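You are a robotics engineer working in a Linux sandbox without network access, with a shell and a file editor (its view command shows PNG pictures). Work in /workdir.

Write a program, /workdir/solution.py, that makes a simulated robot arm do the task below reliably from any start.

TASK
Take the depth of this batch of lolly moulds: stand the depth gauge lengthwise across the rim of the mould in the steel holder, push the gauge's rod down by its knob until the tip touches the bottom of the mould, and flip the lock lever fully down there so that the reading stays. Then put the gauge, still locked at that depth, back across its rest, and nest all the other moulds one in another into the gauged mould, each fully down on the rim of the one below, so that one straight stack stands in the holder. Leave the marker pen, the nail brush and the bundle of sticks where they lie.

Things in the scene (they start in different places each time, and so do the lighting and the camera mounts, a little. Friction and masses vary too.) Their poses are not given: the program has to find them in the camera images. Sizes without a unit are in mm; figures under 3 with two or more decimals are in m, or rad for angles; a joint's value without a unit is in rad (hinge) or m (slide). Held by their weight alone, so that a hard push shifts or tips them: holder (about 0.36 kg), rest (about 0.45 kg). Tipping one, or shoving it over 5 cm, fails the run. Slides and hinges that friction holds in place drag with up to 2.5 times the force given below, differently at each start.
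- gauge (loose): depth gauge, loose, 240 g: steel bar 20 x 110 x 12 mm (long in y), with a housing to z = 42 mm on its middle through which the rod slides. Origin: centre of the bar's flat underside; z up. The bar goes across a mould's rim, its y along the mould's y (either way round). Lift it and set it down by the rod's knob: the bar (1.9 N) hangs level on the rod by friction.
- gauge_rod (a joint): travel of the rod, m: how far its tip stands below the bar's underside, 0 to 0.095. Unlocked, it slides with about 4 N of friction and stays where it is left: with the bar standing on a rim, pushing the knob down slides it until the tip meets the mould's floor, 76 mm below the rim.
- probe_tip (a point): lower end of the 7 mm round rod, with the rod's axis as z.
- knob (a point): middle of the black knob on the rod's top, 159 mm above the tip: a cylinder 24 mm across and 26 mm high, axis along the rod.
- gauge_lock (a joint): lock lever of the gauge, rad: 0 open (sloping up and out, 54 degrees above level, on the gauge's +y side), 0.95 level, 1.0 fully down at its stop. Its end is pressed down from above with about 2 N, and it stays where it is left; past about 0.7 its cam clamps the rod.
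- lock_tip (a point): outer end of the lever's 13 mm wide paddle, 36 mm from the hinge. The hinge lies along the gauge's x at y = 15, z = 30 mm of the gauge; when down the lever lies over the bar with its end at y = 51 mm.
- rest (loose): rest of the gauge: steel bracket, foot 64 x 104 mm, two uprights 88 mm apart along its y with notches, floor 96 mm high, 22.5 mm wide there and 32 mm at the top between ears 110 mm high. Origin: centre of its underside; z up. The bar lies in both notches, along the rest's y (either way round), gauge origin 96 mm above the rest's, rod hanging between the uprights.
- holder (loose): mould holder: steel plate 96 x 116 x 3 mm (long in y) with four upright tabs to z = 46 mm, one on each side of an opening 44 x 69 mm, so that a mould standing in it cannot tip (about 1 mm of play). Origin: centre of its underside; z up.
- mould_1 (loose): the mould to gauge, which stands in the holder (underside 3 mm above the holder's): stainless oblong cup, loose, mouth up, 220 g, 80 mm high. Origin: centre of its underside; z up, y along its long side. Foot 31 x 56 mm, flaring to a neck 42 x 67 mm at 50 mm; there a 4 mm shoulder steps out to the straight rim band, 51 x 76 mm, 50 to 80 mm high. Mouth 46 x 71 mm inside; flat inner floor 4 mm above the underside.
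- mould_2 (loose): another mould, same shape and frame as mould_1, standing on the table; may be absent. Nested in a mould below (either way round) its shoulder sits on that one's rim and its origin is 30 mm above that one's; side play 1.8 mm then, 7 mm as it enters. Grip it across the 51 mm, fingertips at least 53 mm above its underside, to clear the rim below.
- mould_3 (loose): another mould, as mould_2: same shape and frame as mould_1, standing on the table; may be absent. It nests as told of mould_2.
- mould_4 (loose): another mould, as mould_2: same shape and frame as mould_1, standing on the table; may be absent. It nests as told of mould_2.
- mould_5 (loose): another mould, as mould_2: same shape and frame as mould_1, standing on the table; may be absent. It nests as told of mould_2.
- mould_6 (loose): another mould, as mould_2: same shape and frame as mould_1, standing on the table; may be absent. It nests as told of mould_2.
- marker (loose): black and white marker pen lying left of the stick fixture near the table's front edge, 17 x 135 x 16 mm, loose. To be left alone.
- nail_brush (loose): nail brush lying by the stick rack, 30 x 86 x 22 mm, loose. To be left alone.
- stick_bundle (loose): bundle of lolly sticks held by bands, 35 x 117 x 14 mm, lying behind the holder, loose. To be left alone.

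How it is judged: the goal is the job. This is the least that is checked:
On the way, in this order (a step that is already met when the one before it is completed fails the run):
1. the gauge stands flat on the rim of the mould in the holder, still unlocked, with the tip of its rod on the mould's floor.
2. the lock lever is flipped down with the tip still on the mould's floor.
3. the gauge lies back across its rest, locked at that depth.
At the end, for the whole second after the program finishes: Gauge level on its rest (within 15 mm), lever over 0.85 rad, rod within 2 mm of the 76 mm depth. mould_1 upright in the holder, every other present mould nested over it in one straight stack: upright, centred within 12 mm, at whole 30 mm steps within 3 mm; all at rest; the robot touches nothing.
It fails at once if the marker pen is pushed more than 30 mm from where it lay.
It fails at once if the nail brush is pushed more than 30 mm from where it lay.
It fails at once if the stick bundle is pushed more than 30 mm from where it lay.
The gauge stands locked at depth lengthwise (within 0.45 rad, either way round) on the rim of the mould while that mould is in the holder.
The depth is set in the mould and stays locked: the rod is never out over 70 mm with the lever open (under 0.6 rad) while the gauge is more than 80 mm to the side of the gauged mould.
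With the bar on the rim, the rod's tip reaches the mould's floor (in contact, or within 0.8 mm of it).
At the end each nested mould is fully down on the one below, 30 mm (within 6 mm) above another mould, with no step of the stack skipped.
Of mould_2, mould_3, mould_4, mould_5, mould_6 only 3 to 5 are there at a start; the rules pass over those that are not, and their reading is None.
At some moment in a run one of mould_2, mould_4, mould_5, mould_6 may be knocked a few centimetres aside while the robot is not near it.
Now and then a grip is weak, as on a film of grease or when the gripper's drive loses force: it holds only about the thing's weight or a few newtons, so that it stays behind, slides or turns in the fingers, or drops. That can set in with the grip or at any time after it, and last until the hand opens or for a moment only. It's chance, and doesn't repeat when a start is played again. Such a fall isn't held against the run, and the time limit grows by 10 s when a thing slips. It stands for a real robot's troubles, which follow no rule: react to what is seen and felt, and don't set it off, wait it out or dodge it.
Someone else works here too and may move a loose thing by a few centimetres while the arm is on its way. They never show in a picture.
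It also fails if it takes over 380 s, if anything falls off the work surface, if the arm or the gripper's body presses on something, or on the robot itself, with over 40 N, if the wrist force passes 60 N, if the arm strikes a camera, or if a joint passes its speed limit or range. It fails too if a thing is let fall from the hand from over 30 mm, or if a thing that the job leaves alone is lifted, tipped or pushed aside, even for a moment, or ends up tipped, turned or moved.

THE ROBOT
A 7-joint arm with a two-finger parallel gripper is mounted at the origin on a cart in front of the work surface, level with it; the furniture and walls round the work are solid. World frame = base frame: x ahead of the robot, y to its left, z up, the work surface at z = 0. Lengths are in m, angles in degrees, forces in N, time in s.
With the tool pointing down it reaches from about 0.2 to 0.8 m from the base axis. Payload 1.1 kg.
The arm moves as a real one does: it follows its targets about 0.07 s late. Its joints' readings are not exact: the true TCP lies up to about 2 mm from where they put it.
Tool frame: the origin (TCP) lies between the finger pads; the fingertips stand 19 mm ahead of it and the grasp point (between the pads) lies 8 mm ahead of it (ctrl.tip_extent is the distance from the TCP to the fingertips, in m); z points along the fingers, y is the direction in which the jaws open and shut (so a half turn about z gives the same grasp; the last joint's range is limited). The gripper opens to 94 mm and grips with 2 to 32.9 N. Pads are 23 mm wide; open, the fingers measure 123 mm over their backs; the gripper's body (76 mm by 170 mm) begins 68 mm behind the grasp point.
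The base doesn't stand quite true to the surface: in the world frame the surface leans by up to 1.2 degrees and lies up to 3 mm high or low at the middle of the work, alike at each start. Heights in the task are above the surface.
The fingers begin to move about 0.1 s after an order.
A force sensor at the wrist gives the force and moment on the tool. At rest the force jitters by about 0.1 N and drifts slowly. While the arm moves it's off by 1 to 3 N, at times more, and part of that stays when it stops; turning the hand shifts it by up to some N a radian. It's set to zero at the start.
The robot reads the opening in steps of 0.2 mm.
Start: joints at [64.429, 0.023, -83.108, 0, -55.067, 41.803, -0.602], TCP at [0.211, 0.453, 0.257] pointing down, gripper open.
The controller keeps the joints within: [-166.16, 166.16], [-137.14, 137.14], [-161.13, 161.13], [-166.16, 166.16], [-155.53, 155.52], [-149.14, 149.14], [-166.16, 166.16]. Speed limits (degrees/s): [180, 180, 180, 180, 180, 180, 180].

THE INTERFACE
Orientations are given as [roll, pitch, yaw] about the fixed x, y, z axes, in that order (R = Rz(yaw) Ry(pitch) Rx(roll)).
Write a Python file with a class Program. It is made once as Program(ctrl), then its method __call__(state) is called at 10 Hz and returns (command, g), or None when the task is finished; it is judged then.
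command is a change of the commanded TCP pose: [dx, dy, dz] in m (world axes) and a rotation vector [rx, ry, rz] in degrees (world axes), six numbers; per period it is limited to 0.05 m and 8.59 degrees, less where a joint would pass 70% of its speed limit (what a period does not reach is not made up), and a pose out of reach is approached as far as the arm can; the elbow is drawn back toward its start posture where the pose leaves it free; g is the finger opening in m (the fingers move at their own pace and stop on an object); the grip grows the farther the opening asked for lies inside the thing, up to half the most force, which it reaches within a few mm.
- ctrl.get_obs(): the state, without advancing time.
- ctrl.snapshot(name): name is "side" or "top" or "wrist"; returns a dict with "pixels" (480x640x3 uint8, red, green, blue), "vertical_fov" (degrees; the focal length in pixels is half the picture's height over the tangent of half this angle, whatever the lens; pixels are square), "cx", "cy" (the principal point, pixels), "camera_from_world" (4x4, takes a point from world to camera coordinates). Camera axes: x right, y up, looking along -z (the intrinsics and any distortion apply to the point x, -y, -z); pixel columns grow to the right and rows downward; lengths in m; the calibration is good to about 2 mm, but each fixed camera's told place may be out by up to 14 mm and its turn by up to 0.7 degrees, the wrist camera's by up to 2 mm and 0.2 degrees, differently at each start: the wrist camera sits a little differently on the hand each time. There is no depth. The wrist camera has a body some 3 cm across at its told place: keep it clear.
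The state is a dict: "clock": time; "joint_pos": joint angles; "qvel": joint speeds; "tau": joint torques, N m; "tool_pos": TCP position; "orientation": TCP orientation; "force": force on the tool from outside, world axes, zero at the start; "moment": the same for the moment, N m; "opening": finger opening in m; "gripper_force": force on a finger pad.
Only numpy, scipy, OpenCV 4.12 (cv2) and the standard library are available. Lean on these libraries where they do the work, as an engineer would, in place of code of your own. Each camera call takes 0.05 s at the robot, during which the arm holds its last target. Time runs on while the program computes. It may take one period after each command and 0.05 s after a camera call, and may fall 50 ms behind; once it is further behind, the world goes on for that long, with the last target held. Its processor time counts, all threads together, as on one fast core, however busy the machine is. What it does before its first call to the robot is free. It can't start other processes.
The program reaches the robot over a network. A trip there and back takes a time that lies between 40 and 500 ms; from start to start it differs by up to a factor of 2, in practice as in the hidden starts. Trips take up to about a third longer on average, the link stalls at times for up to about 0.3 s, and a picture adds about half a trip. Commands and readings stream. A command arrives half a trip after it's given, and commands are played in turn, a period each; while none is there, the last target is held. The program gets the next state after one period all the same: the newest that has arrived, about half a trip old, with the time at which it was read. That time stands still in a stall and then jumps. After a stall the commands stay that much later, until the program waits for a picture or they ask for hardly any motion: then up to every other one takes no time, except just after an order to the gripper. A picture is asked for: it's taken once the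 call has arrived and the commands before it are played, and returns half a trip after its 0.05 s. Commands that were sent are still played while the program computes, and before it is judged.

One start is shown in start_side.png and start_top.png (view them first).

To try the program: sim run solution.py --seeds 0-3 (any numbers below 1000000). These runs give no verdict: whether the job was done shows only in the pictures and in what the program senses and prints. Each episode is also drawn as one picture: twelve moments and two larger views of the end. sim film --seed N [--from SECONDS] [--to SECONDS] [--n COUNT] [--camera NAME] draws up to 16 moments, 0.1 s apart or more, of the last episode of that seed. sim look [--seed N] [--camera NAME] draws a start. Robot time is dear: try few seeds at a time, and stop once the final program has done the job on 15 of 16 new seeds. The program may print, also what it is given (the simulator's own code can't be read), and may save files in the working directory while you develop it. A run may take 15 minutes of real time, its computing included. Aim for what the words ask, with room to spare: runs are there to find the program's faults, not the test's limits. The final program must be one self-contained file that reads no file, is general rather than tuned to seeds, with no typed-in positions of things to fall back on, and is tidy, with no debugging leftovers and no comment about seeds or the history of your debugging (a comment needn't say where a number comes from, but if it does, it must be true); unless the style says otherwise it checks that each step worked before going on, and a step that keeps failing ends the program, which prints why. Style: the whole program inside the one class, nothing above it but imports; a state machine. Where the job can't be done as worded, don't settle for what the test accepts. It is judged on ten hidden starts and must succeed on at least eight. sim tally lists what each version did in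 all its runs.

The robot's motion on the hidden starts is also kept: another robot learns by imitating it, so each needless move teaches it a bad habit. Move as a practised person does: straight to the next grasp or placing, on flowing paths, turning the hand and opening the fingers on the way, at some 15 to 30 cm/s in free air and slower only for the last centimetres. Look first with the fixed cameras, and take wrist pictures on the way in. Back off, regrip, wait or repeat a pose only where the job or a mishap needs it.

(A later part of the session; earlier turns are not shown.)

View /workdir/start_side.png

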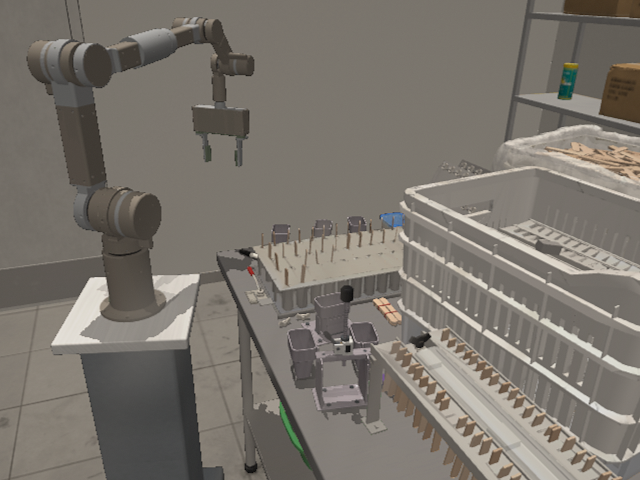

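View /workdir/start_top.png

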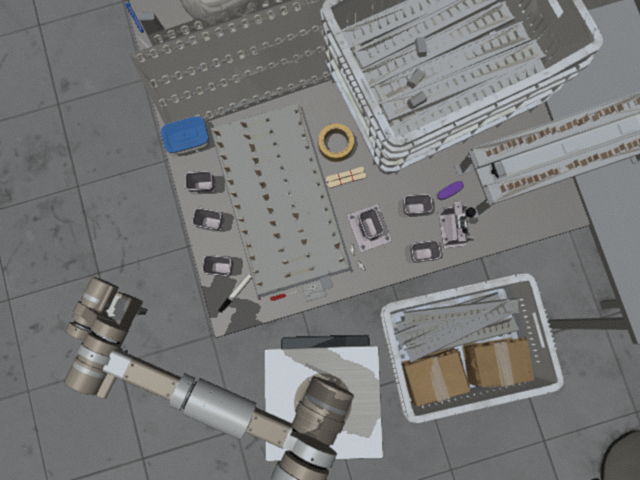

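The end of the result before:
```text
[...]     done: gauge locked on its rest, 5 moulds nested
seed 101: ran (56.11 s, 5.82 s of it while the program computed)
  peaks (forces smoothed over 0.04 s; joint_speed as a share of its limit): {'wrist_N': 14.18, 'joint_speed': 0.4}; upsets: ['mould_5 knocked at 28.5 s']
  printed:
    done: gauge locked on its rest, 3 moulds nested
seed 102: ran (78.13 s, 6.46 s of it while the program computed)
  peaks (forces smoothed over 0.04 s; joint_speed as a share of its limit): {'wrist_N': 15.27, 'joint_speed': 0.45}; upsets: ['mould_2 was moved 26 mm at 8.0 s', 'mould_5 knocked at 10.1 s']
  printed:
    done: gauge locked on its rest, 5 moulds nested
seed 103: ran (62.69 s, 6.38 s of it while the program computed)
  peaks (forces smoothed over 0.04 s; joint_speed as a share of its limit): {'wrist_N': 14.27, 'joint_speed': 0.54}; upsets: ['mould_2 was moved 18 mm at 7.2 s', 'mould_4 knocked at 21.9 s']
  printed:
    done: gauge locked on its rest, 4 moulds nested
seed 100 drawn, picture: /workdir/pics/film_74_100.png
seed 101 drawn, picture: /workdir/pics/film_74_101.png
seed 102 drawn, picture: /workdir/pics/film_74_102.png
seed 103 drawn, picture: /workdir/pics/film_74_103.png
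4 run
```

```bash
cd /workdir && sim run solution.py --seeds 104-109 > o2.txt 2>&1; cat o2.txt
```

View /workdir/pics/film_74_100.png

```text
seed 104: ran (70.38 s, 6.22 s of it while the program computed)
  peaks (forces smoothed over 0.04 s; joint_speed as a share of its limit): {'wrist_N': 20.02, 'joint_speed': 0.4}; upsets: ['mould_4 knocked at 27.2 s']
  printed:
    done: gauge locked on its rest, 4 moulds nested
seed 105: ran (75.26 s, 6.3 s of it while the program computed)
  peaks (forces smoothed over 0.04 s; joint_speed as a share of its limit): {'wrist_N': 13.94, 'joint_speed': 0.52}; upsets: ['mould_4 knocked at 27.3 s']
  printed:
    done: gauge locked on its rest, 5 moulds nested
seed 106: ran (77.41 s, 6.19 s of it while the program computed)
  peaks (forces smoothed over 0.04 s; joint_speed as a share of its limit): {'wrist_N': 19.22, 'joint_speed': 0.53}; upsets: ['mould_4 knocked at 42.2 s']
  printed:
    done: gauge locked on its rest, 5 moulds nested
seed 107: ran (80.25 s, 6.61 s of it while the program computed)
  peaks (forces smoothed over 0.04 s; joint_speed as a share of its limit): {'wrist_N': 21.38, 'joint_speed': 0.44}; upsets: ['mould_4 knocked at 57.6 s']
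  printed:
    done: gauge locked on its rest, 5 moulds nested
seed 108: ran (81.24 s, 6.39 s of it while the program computed)
  peaks (forces smoothed over 0.04 s; joint_speed as a share of its limit): {'wrist_N': 20.35, 'joint_speed': 0.5}; upsets: ['mould_2 was moved 27 mm at 8.3 s', 'mould_4 knocked at 51.3 s']
  printed:
    done: gauge locked on its rest, 5 moulds nested
seed 109: ran (55.64 s, 5.78 s of it while the program computed)
  peaks (forces smoothed over 0.04 s; joint_speed as a share of its limit): {'wrist_N': 18.66, 'joint_speed': 0.44}
  printed:
    done: gauge locked on its rest, 3 moulds nested
seed 104 drawn, picture: /workdir/pics/film_80_104.png
seed 105 drawn, picture: /workdir/pics/film_80_105.png
seed 106 drawn, picture: /workdir/pics/film_80_106.png
seed 107 drawn, picture: /workdir/pics/film_80_107.png
seed 108 drawn, picture: /workdir/pics/film_80_108.png
seed 109 drawn, picture: /workdir/pics/film_80_109.png
6 run
```

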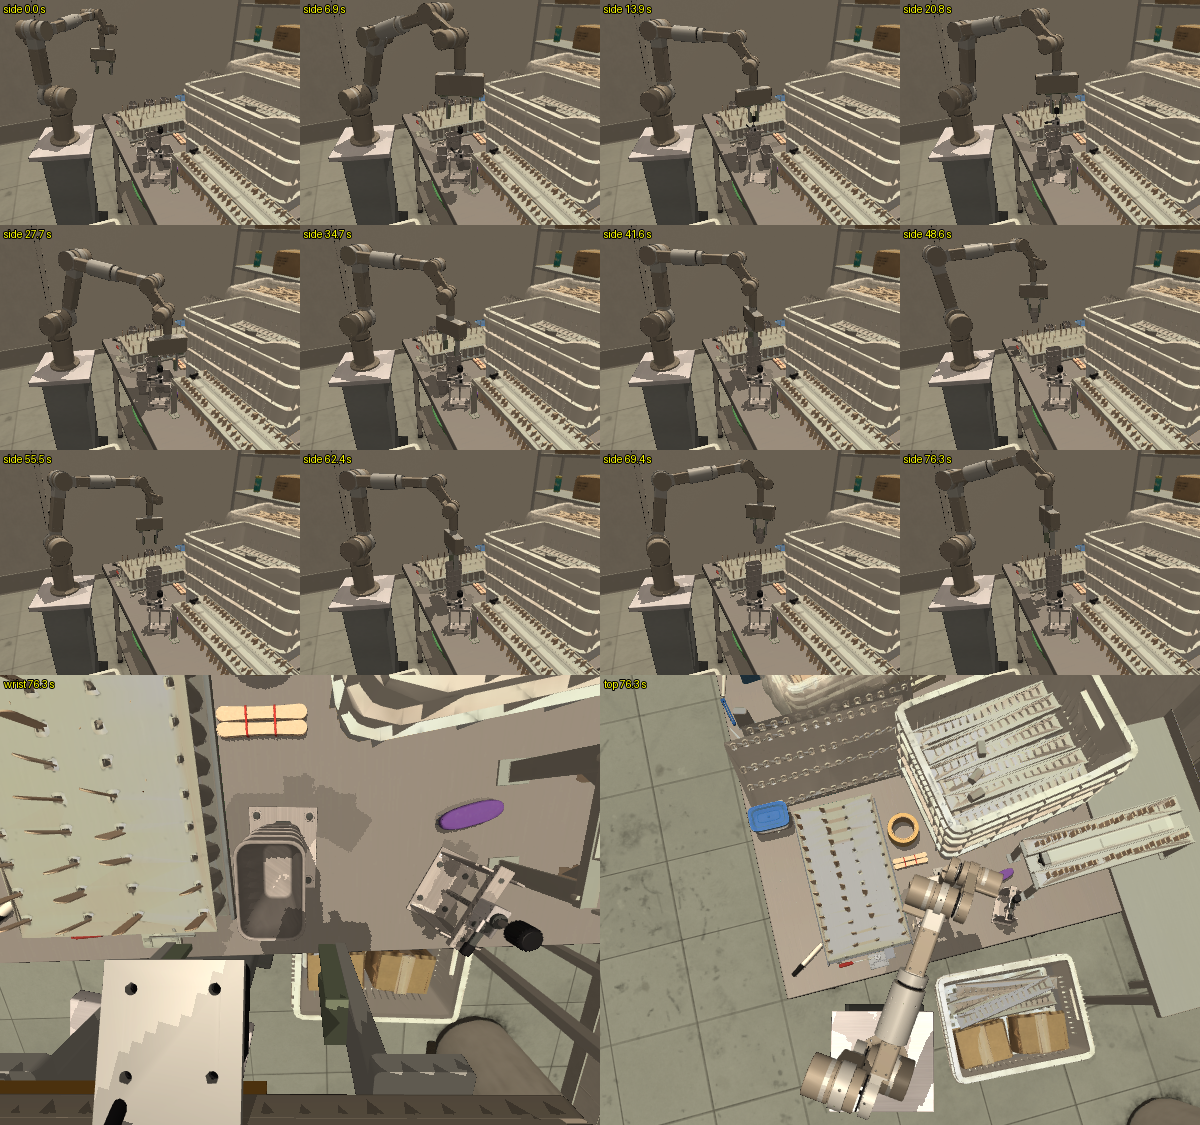

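```bash
cd /workdir && sim run solution.py --seeds 110-115 > o3.txt 2>&1; cat o3.txt
python3 - <<'E'
import cv2,glob,numpy as np
for k in range(4):
    rows=[]
    for s in range(100+4*k,104+4*k):
        im=cv2.imread(glob.glob(f'pics/film_*_{s}.png')[0])[675:].copy()
        cv2.putText(im,str(s),(250,30),0,1,(0,0,255),2)
        rows.append(im)
    cv2.imwrite(f'pics/end{k}.png',np.vstack(rows))
E
```

```text
seed 110: ran (74.01 s, 6.4 s of it while the program computed)
  peaks (forces smoothed over 0.04 s; joint_speed as a share of its limit): {'wrist_N': 18.79, 'joint_speed': 0.48}; upsets: ['mould_5 knocked at 51.9 s']
  printed:
    done: gauge locked on its rest, 5 moulds nested
seed 111: ran (54.5 s, 5.82 s of it while the program computed)
  peaks (forces smoothed over 0.04 s; joint_speed as a share of its limit): {'wrist_N': 16.7, 'joint_speed': 0.4}; upsets: ['mould_4 knocked at 12.0 s']
  printed:
    done: gauge locked on its rest, 3 moulds nested
seed 112: ran (53.29 s, 5.93 s of it while the program computed)
  peaks (forces smoothed over 0.04 s; joint_speed as a share of its limit): {'wrist_N': 13.12, 'joint_speed': 0.49}
  printed:
    done: gauge locked on its rest, 3 moulds nested
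seed 113: ran (66.45 s, 6.38 s of it while the program computed)
  peaks (forces smoothed over 0.04 s; joint_speed as a share of its limit): {'wrist_N': 13.16, 'joint_speed': 0.41}
  printed:
    done: gauge locked on its rest, 4 moulds nested
seed 114: ran (66.96 s, 5.98 s of it while the program computed)
  peaks (forces smoothed over 0.04 s; joint_speed as a share of its limit): {'wrist_N': 13.23, 'joint_speed': 0.39}; upsets: ['mould_4 knocked at 8.4 s']
  printed:
    done: gauge locked on its rest, 4 moulds nested
seed 115: ran (57.32 s, 5.59 s of it while the program computed)
  peaks (forces smoothed over 0.04 s; joint_speed as a share of its limit): {'wrist_N': 11.74, 'joint_speed': 0.39}; upsets: ['mould_4 knocked at 32.0 s']
  printed:
    done: gauge locked on its rest, 3 moulds nested
seed 110 drawn, picture: /workdir/pics/film_86_110.png
seed 111 drawn, picture: /workdir/pics/film_86_111.png
seed 112 drawn, picture: /workdir/pics/film_86_112.png
seed 113 drawn, picture: /workdir/pics/film_86_113.png
seed 114 drawn, picture: /workdir/pics/film_86_114.png
seed 115 drawn, picture: /workdir/pics/film_86_115.png
6 run
```

View /workdir/pics/end0.png

View /workdir/pics/end1.png

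View /workdir/pics/end2.png

View /workdir/pics/end3.png

```bash
cd /workdir && sim tally | tail -60
```

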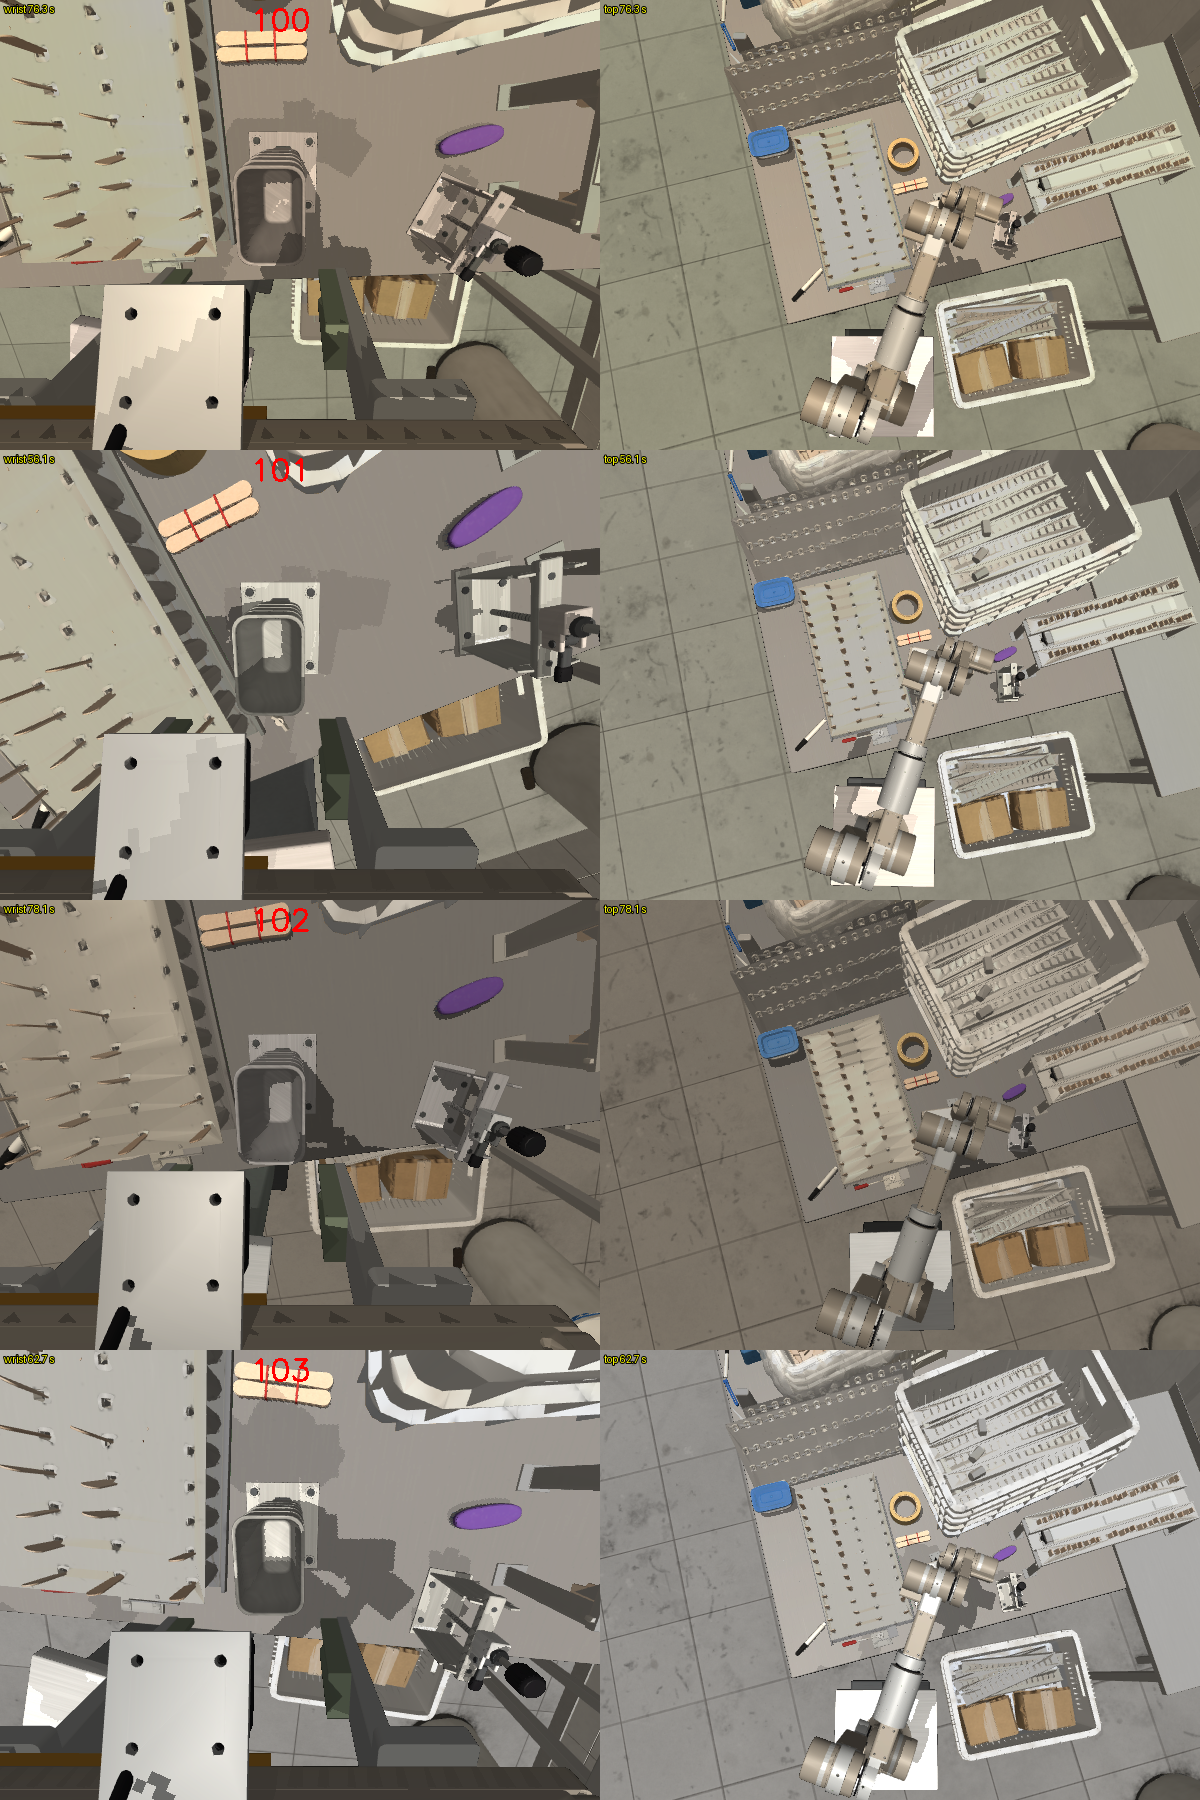

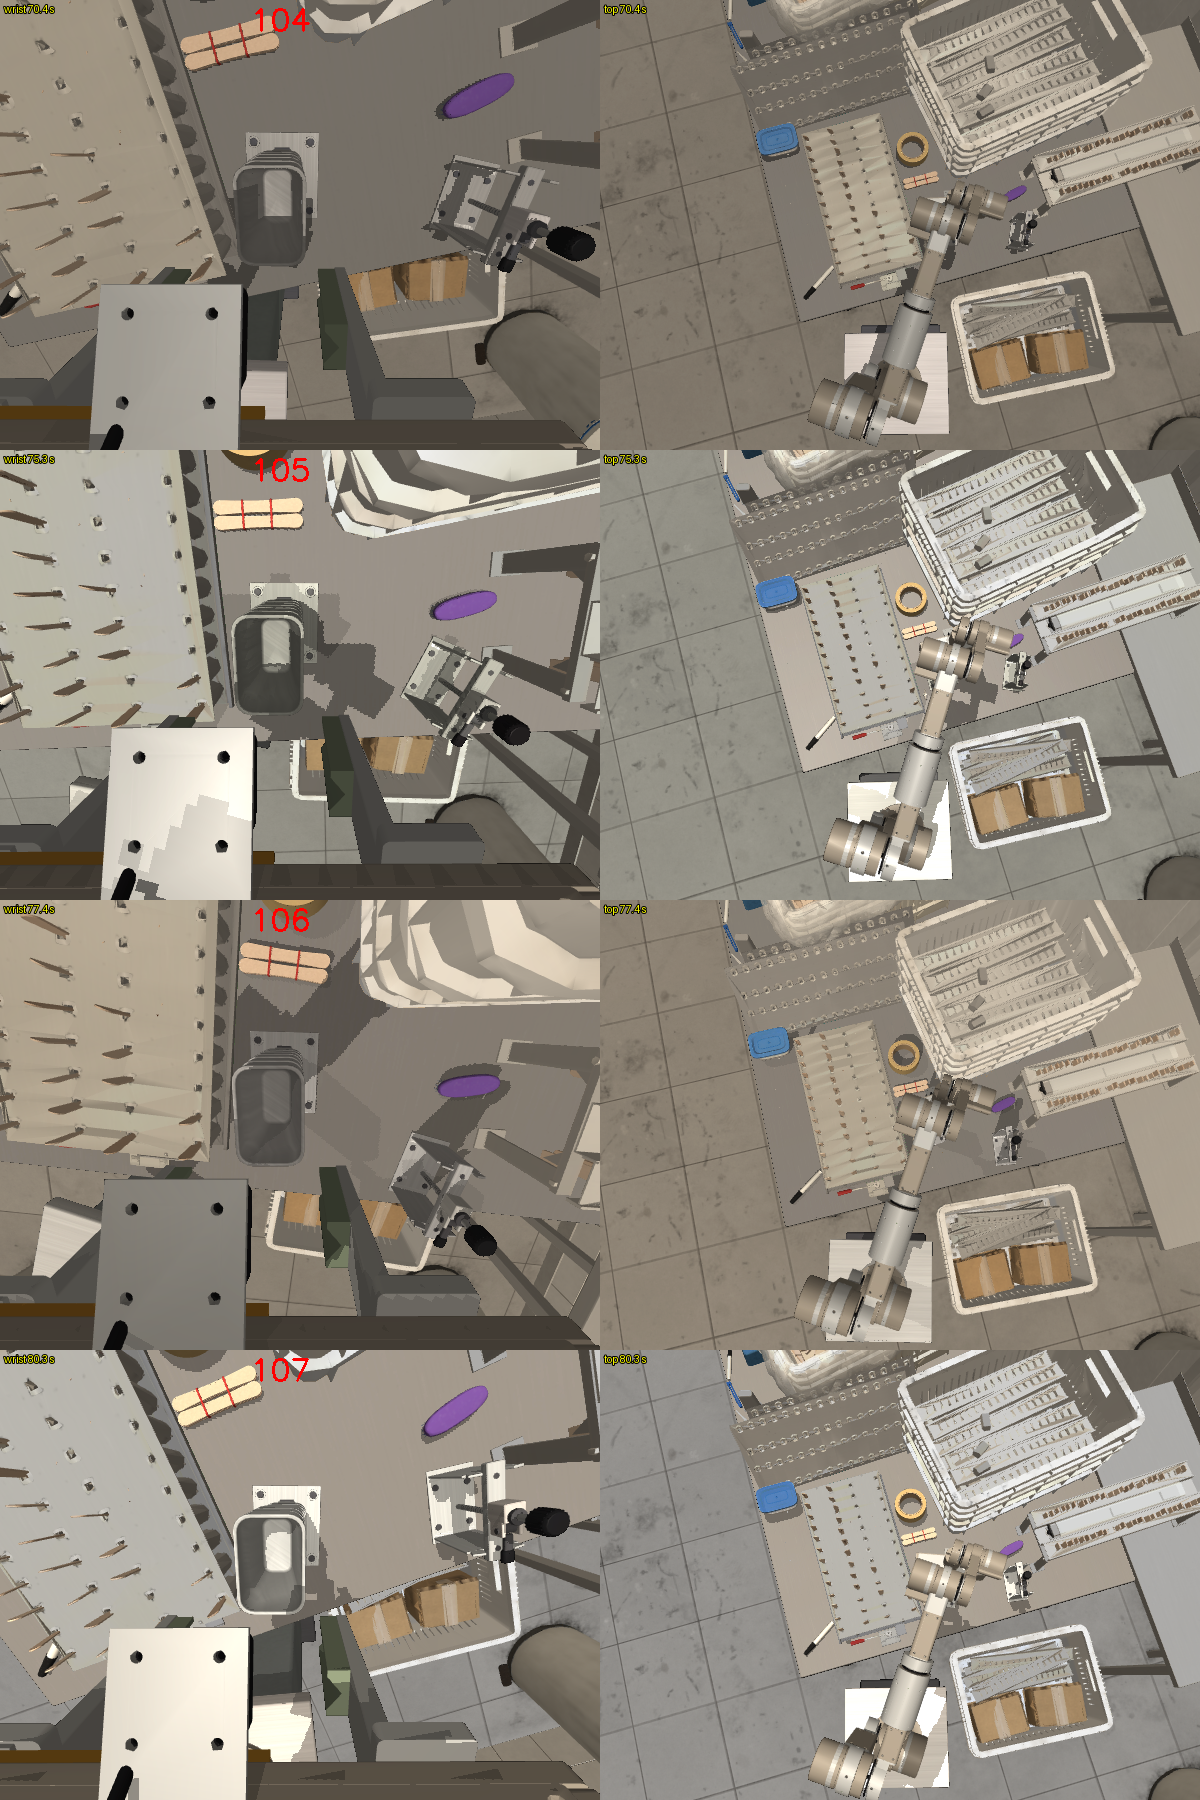

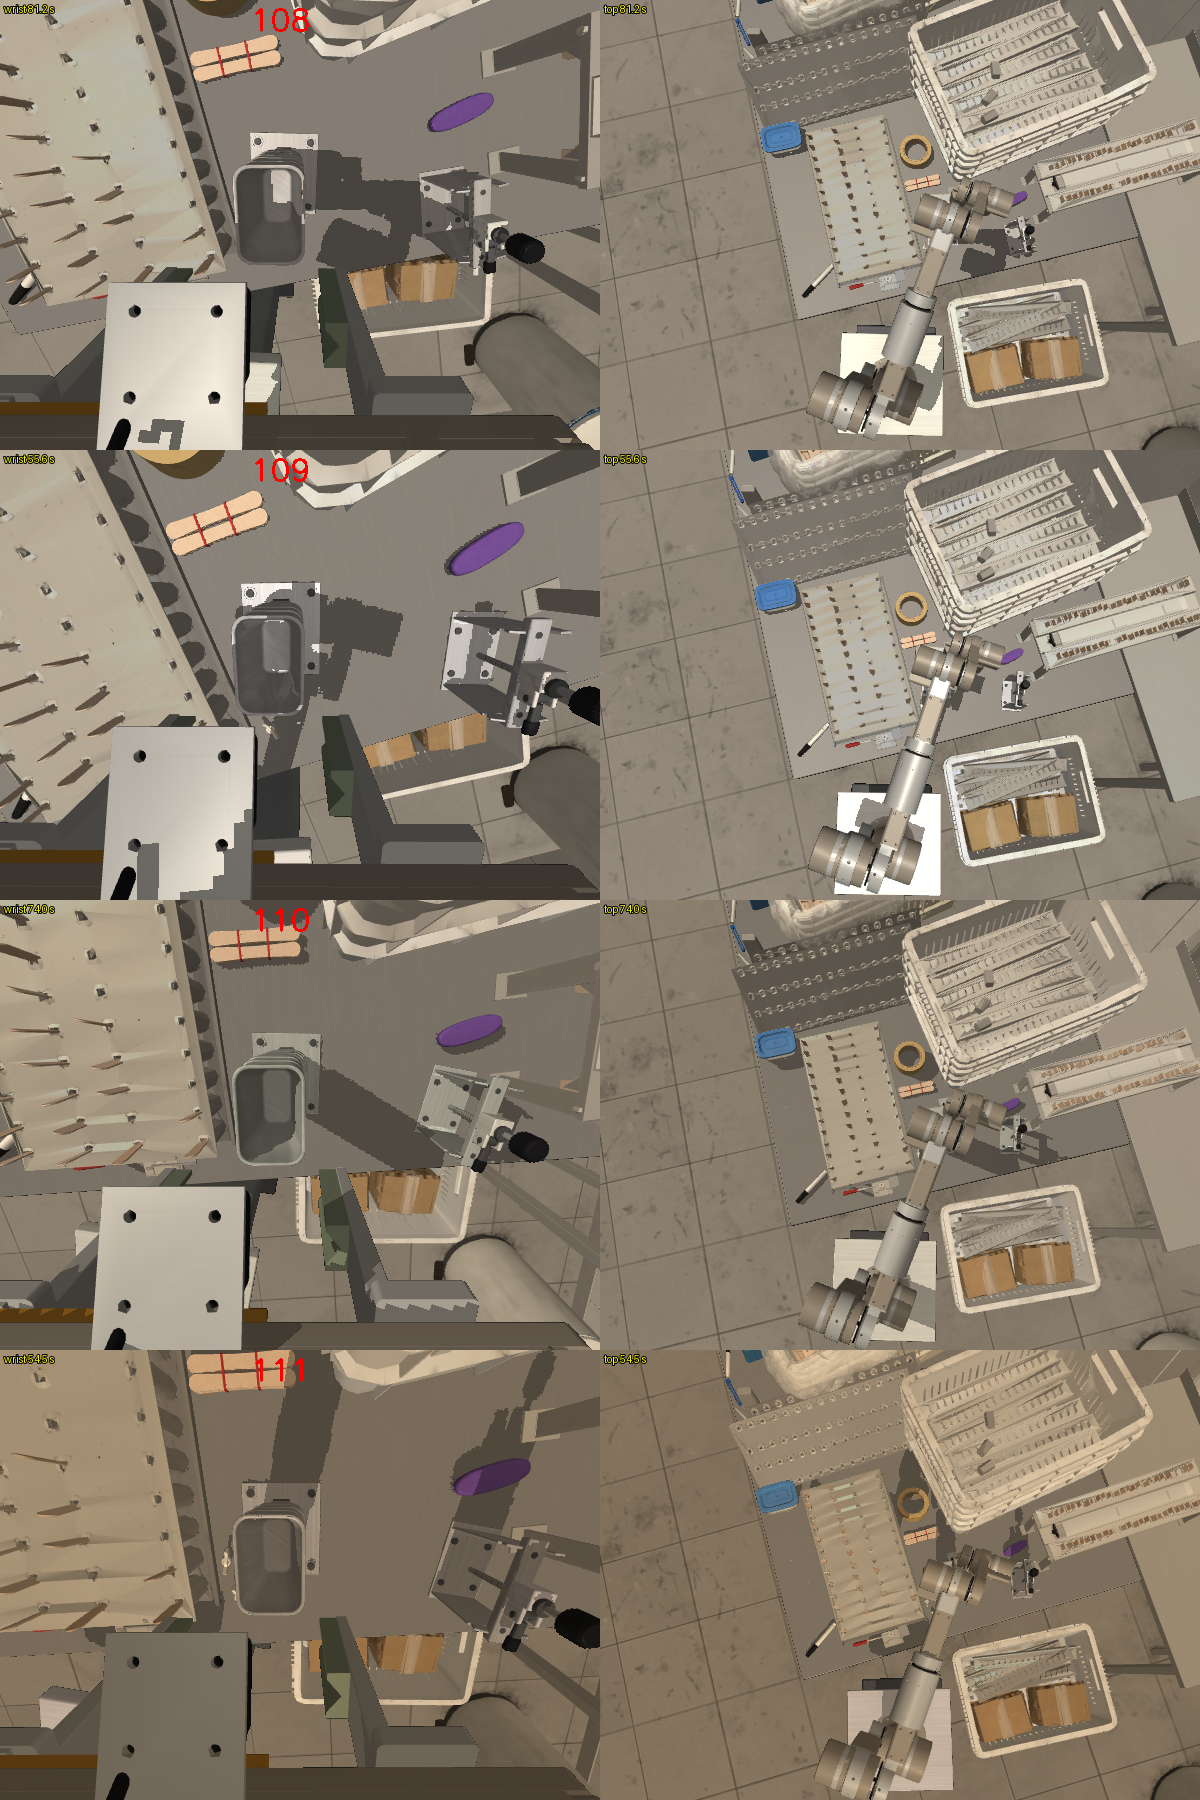

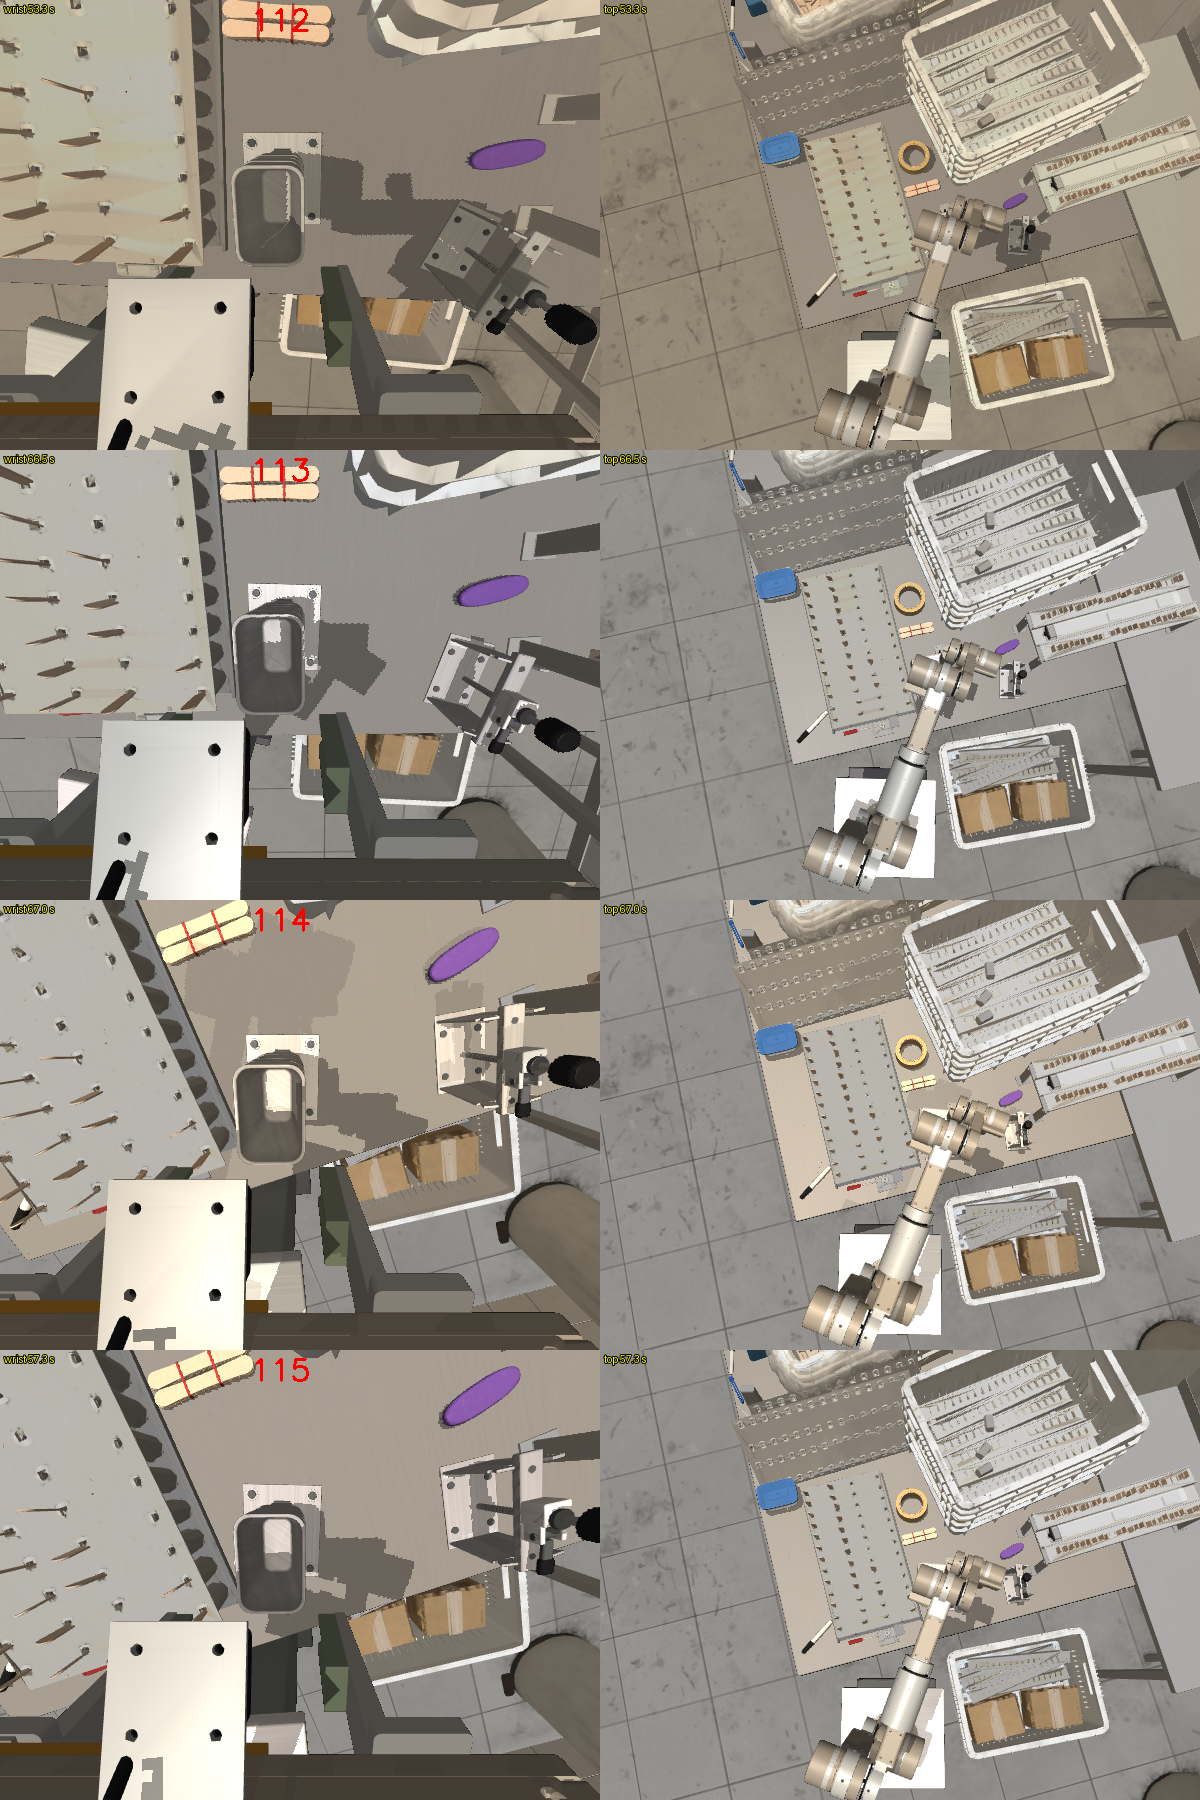

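```text
version 1, cap.py: 8 runs, on seeds 0-7; peak wrist force 0 N, highest fall 0 mm, largest shift of a thing to be left alone 0 mm
version 2, cap2.py: 4 runs, on seeds 0-3; peak wrist force 1 N, highest fall 0 mm, largest shift of a thing to be left alone 0 mm
version 3, cap.py: 16 runs, on seeds 8-23; peak wrist force 0 N, highest fall 0 mm, largest shift of a thing to be left alone 0 mm
version 4, dev.py: 13 runs, on seeds 0-11; peak wrist force 47 N, highest fall 25 mm, largest shift of a thing to be left alone 0 mm
version 5, probe.py: 1 runs, on seeds 10; peak wrist force 25 N, highest fall 0 mm, largest shift of a thing to be left alone 0 mm
version 6, dev.py: 24 runs, on seeds 5,9,12-17,19-30; peak wrist force 46 N, highest fall 0 mm, largest shift of a thing to be left alone 1 mm
version 7, inj.py: 2 runs, on seeds 9,18; peak wrist force 46 N, highest fall 1 mm, largest shift of a thing to be left alone 0 mm
version 8, inj.py: 2 runs, on seeds 9,18; peak wrist force 21 N, highest fall 8 mm, largest shift of a thing to be left alone 0 mm
version 9, solution.py as it stands: 16 runs, on seeds 100-115; peak wrist force 21 N, highest fall 0 mm, largest shift of a thing to be left alone 0 mm
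```

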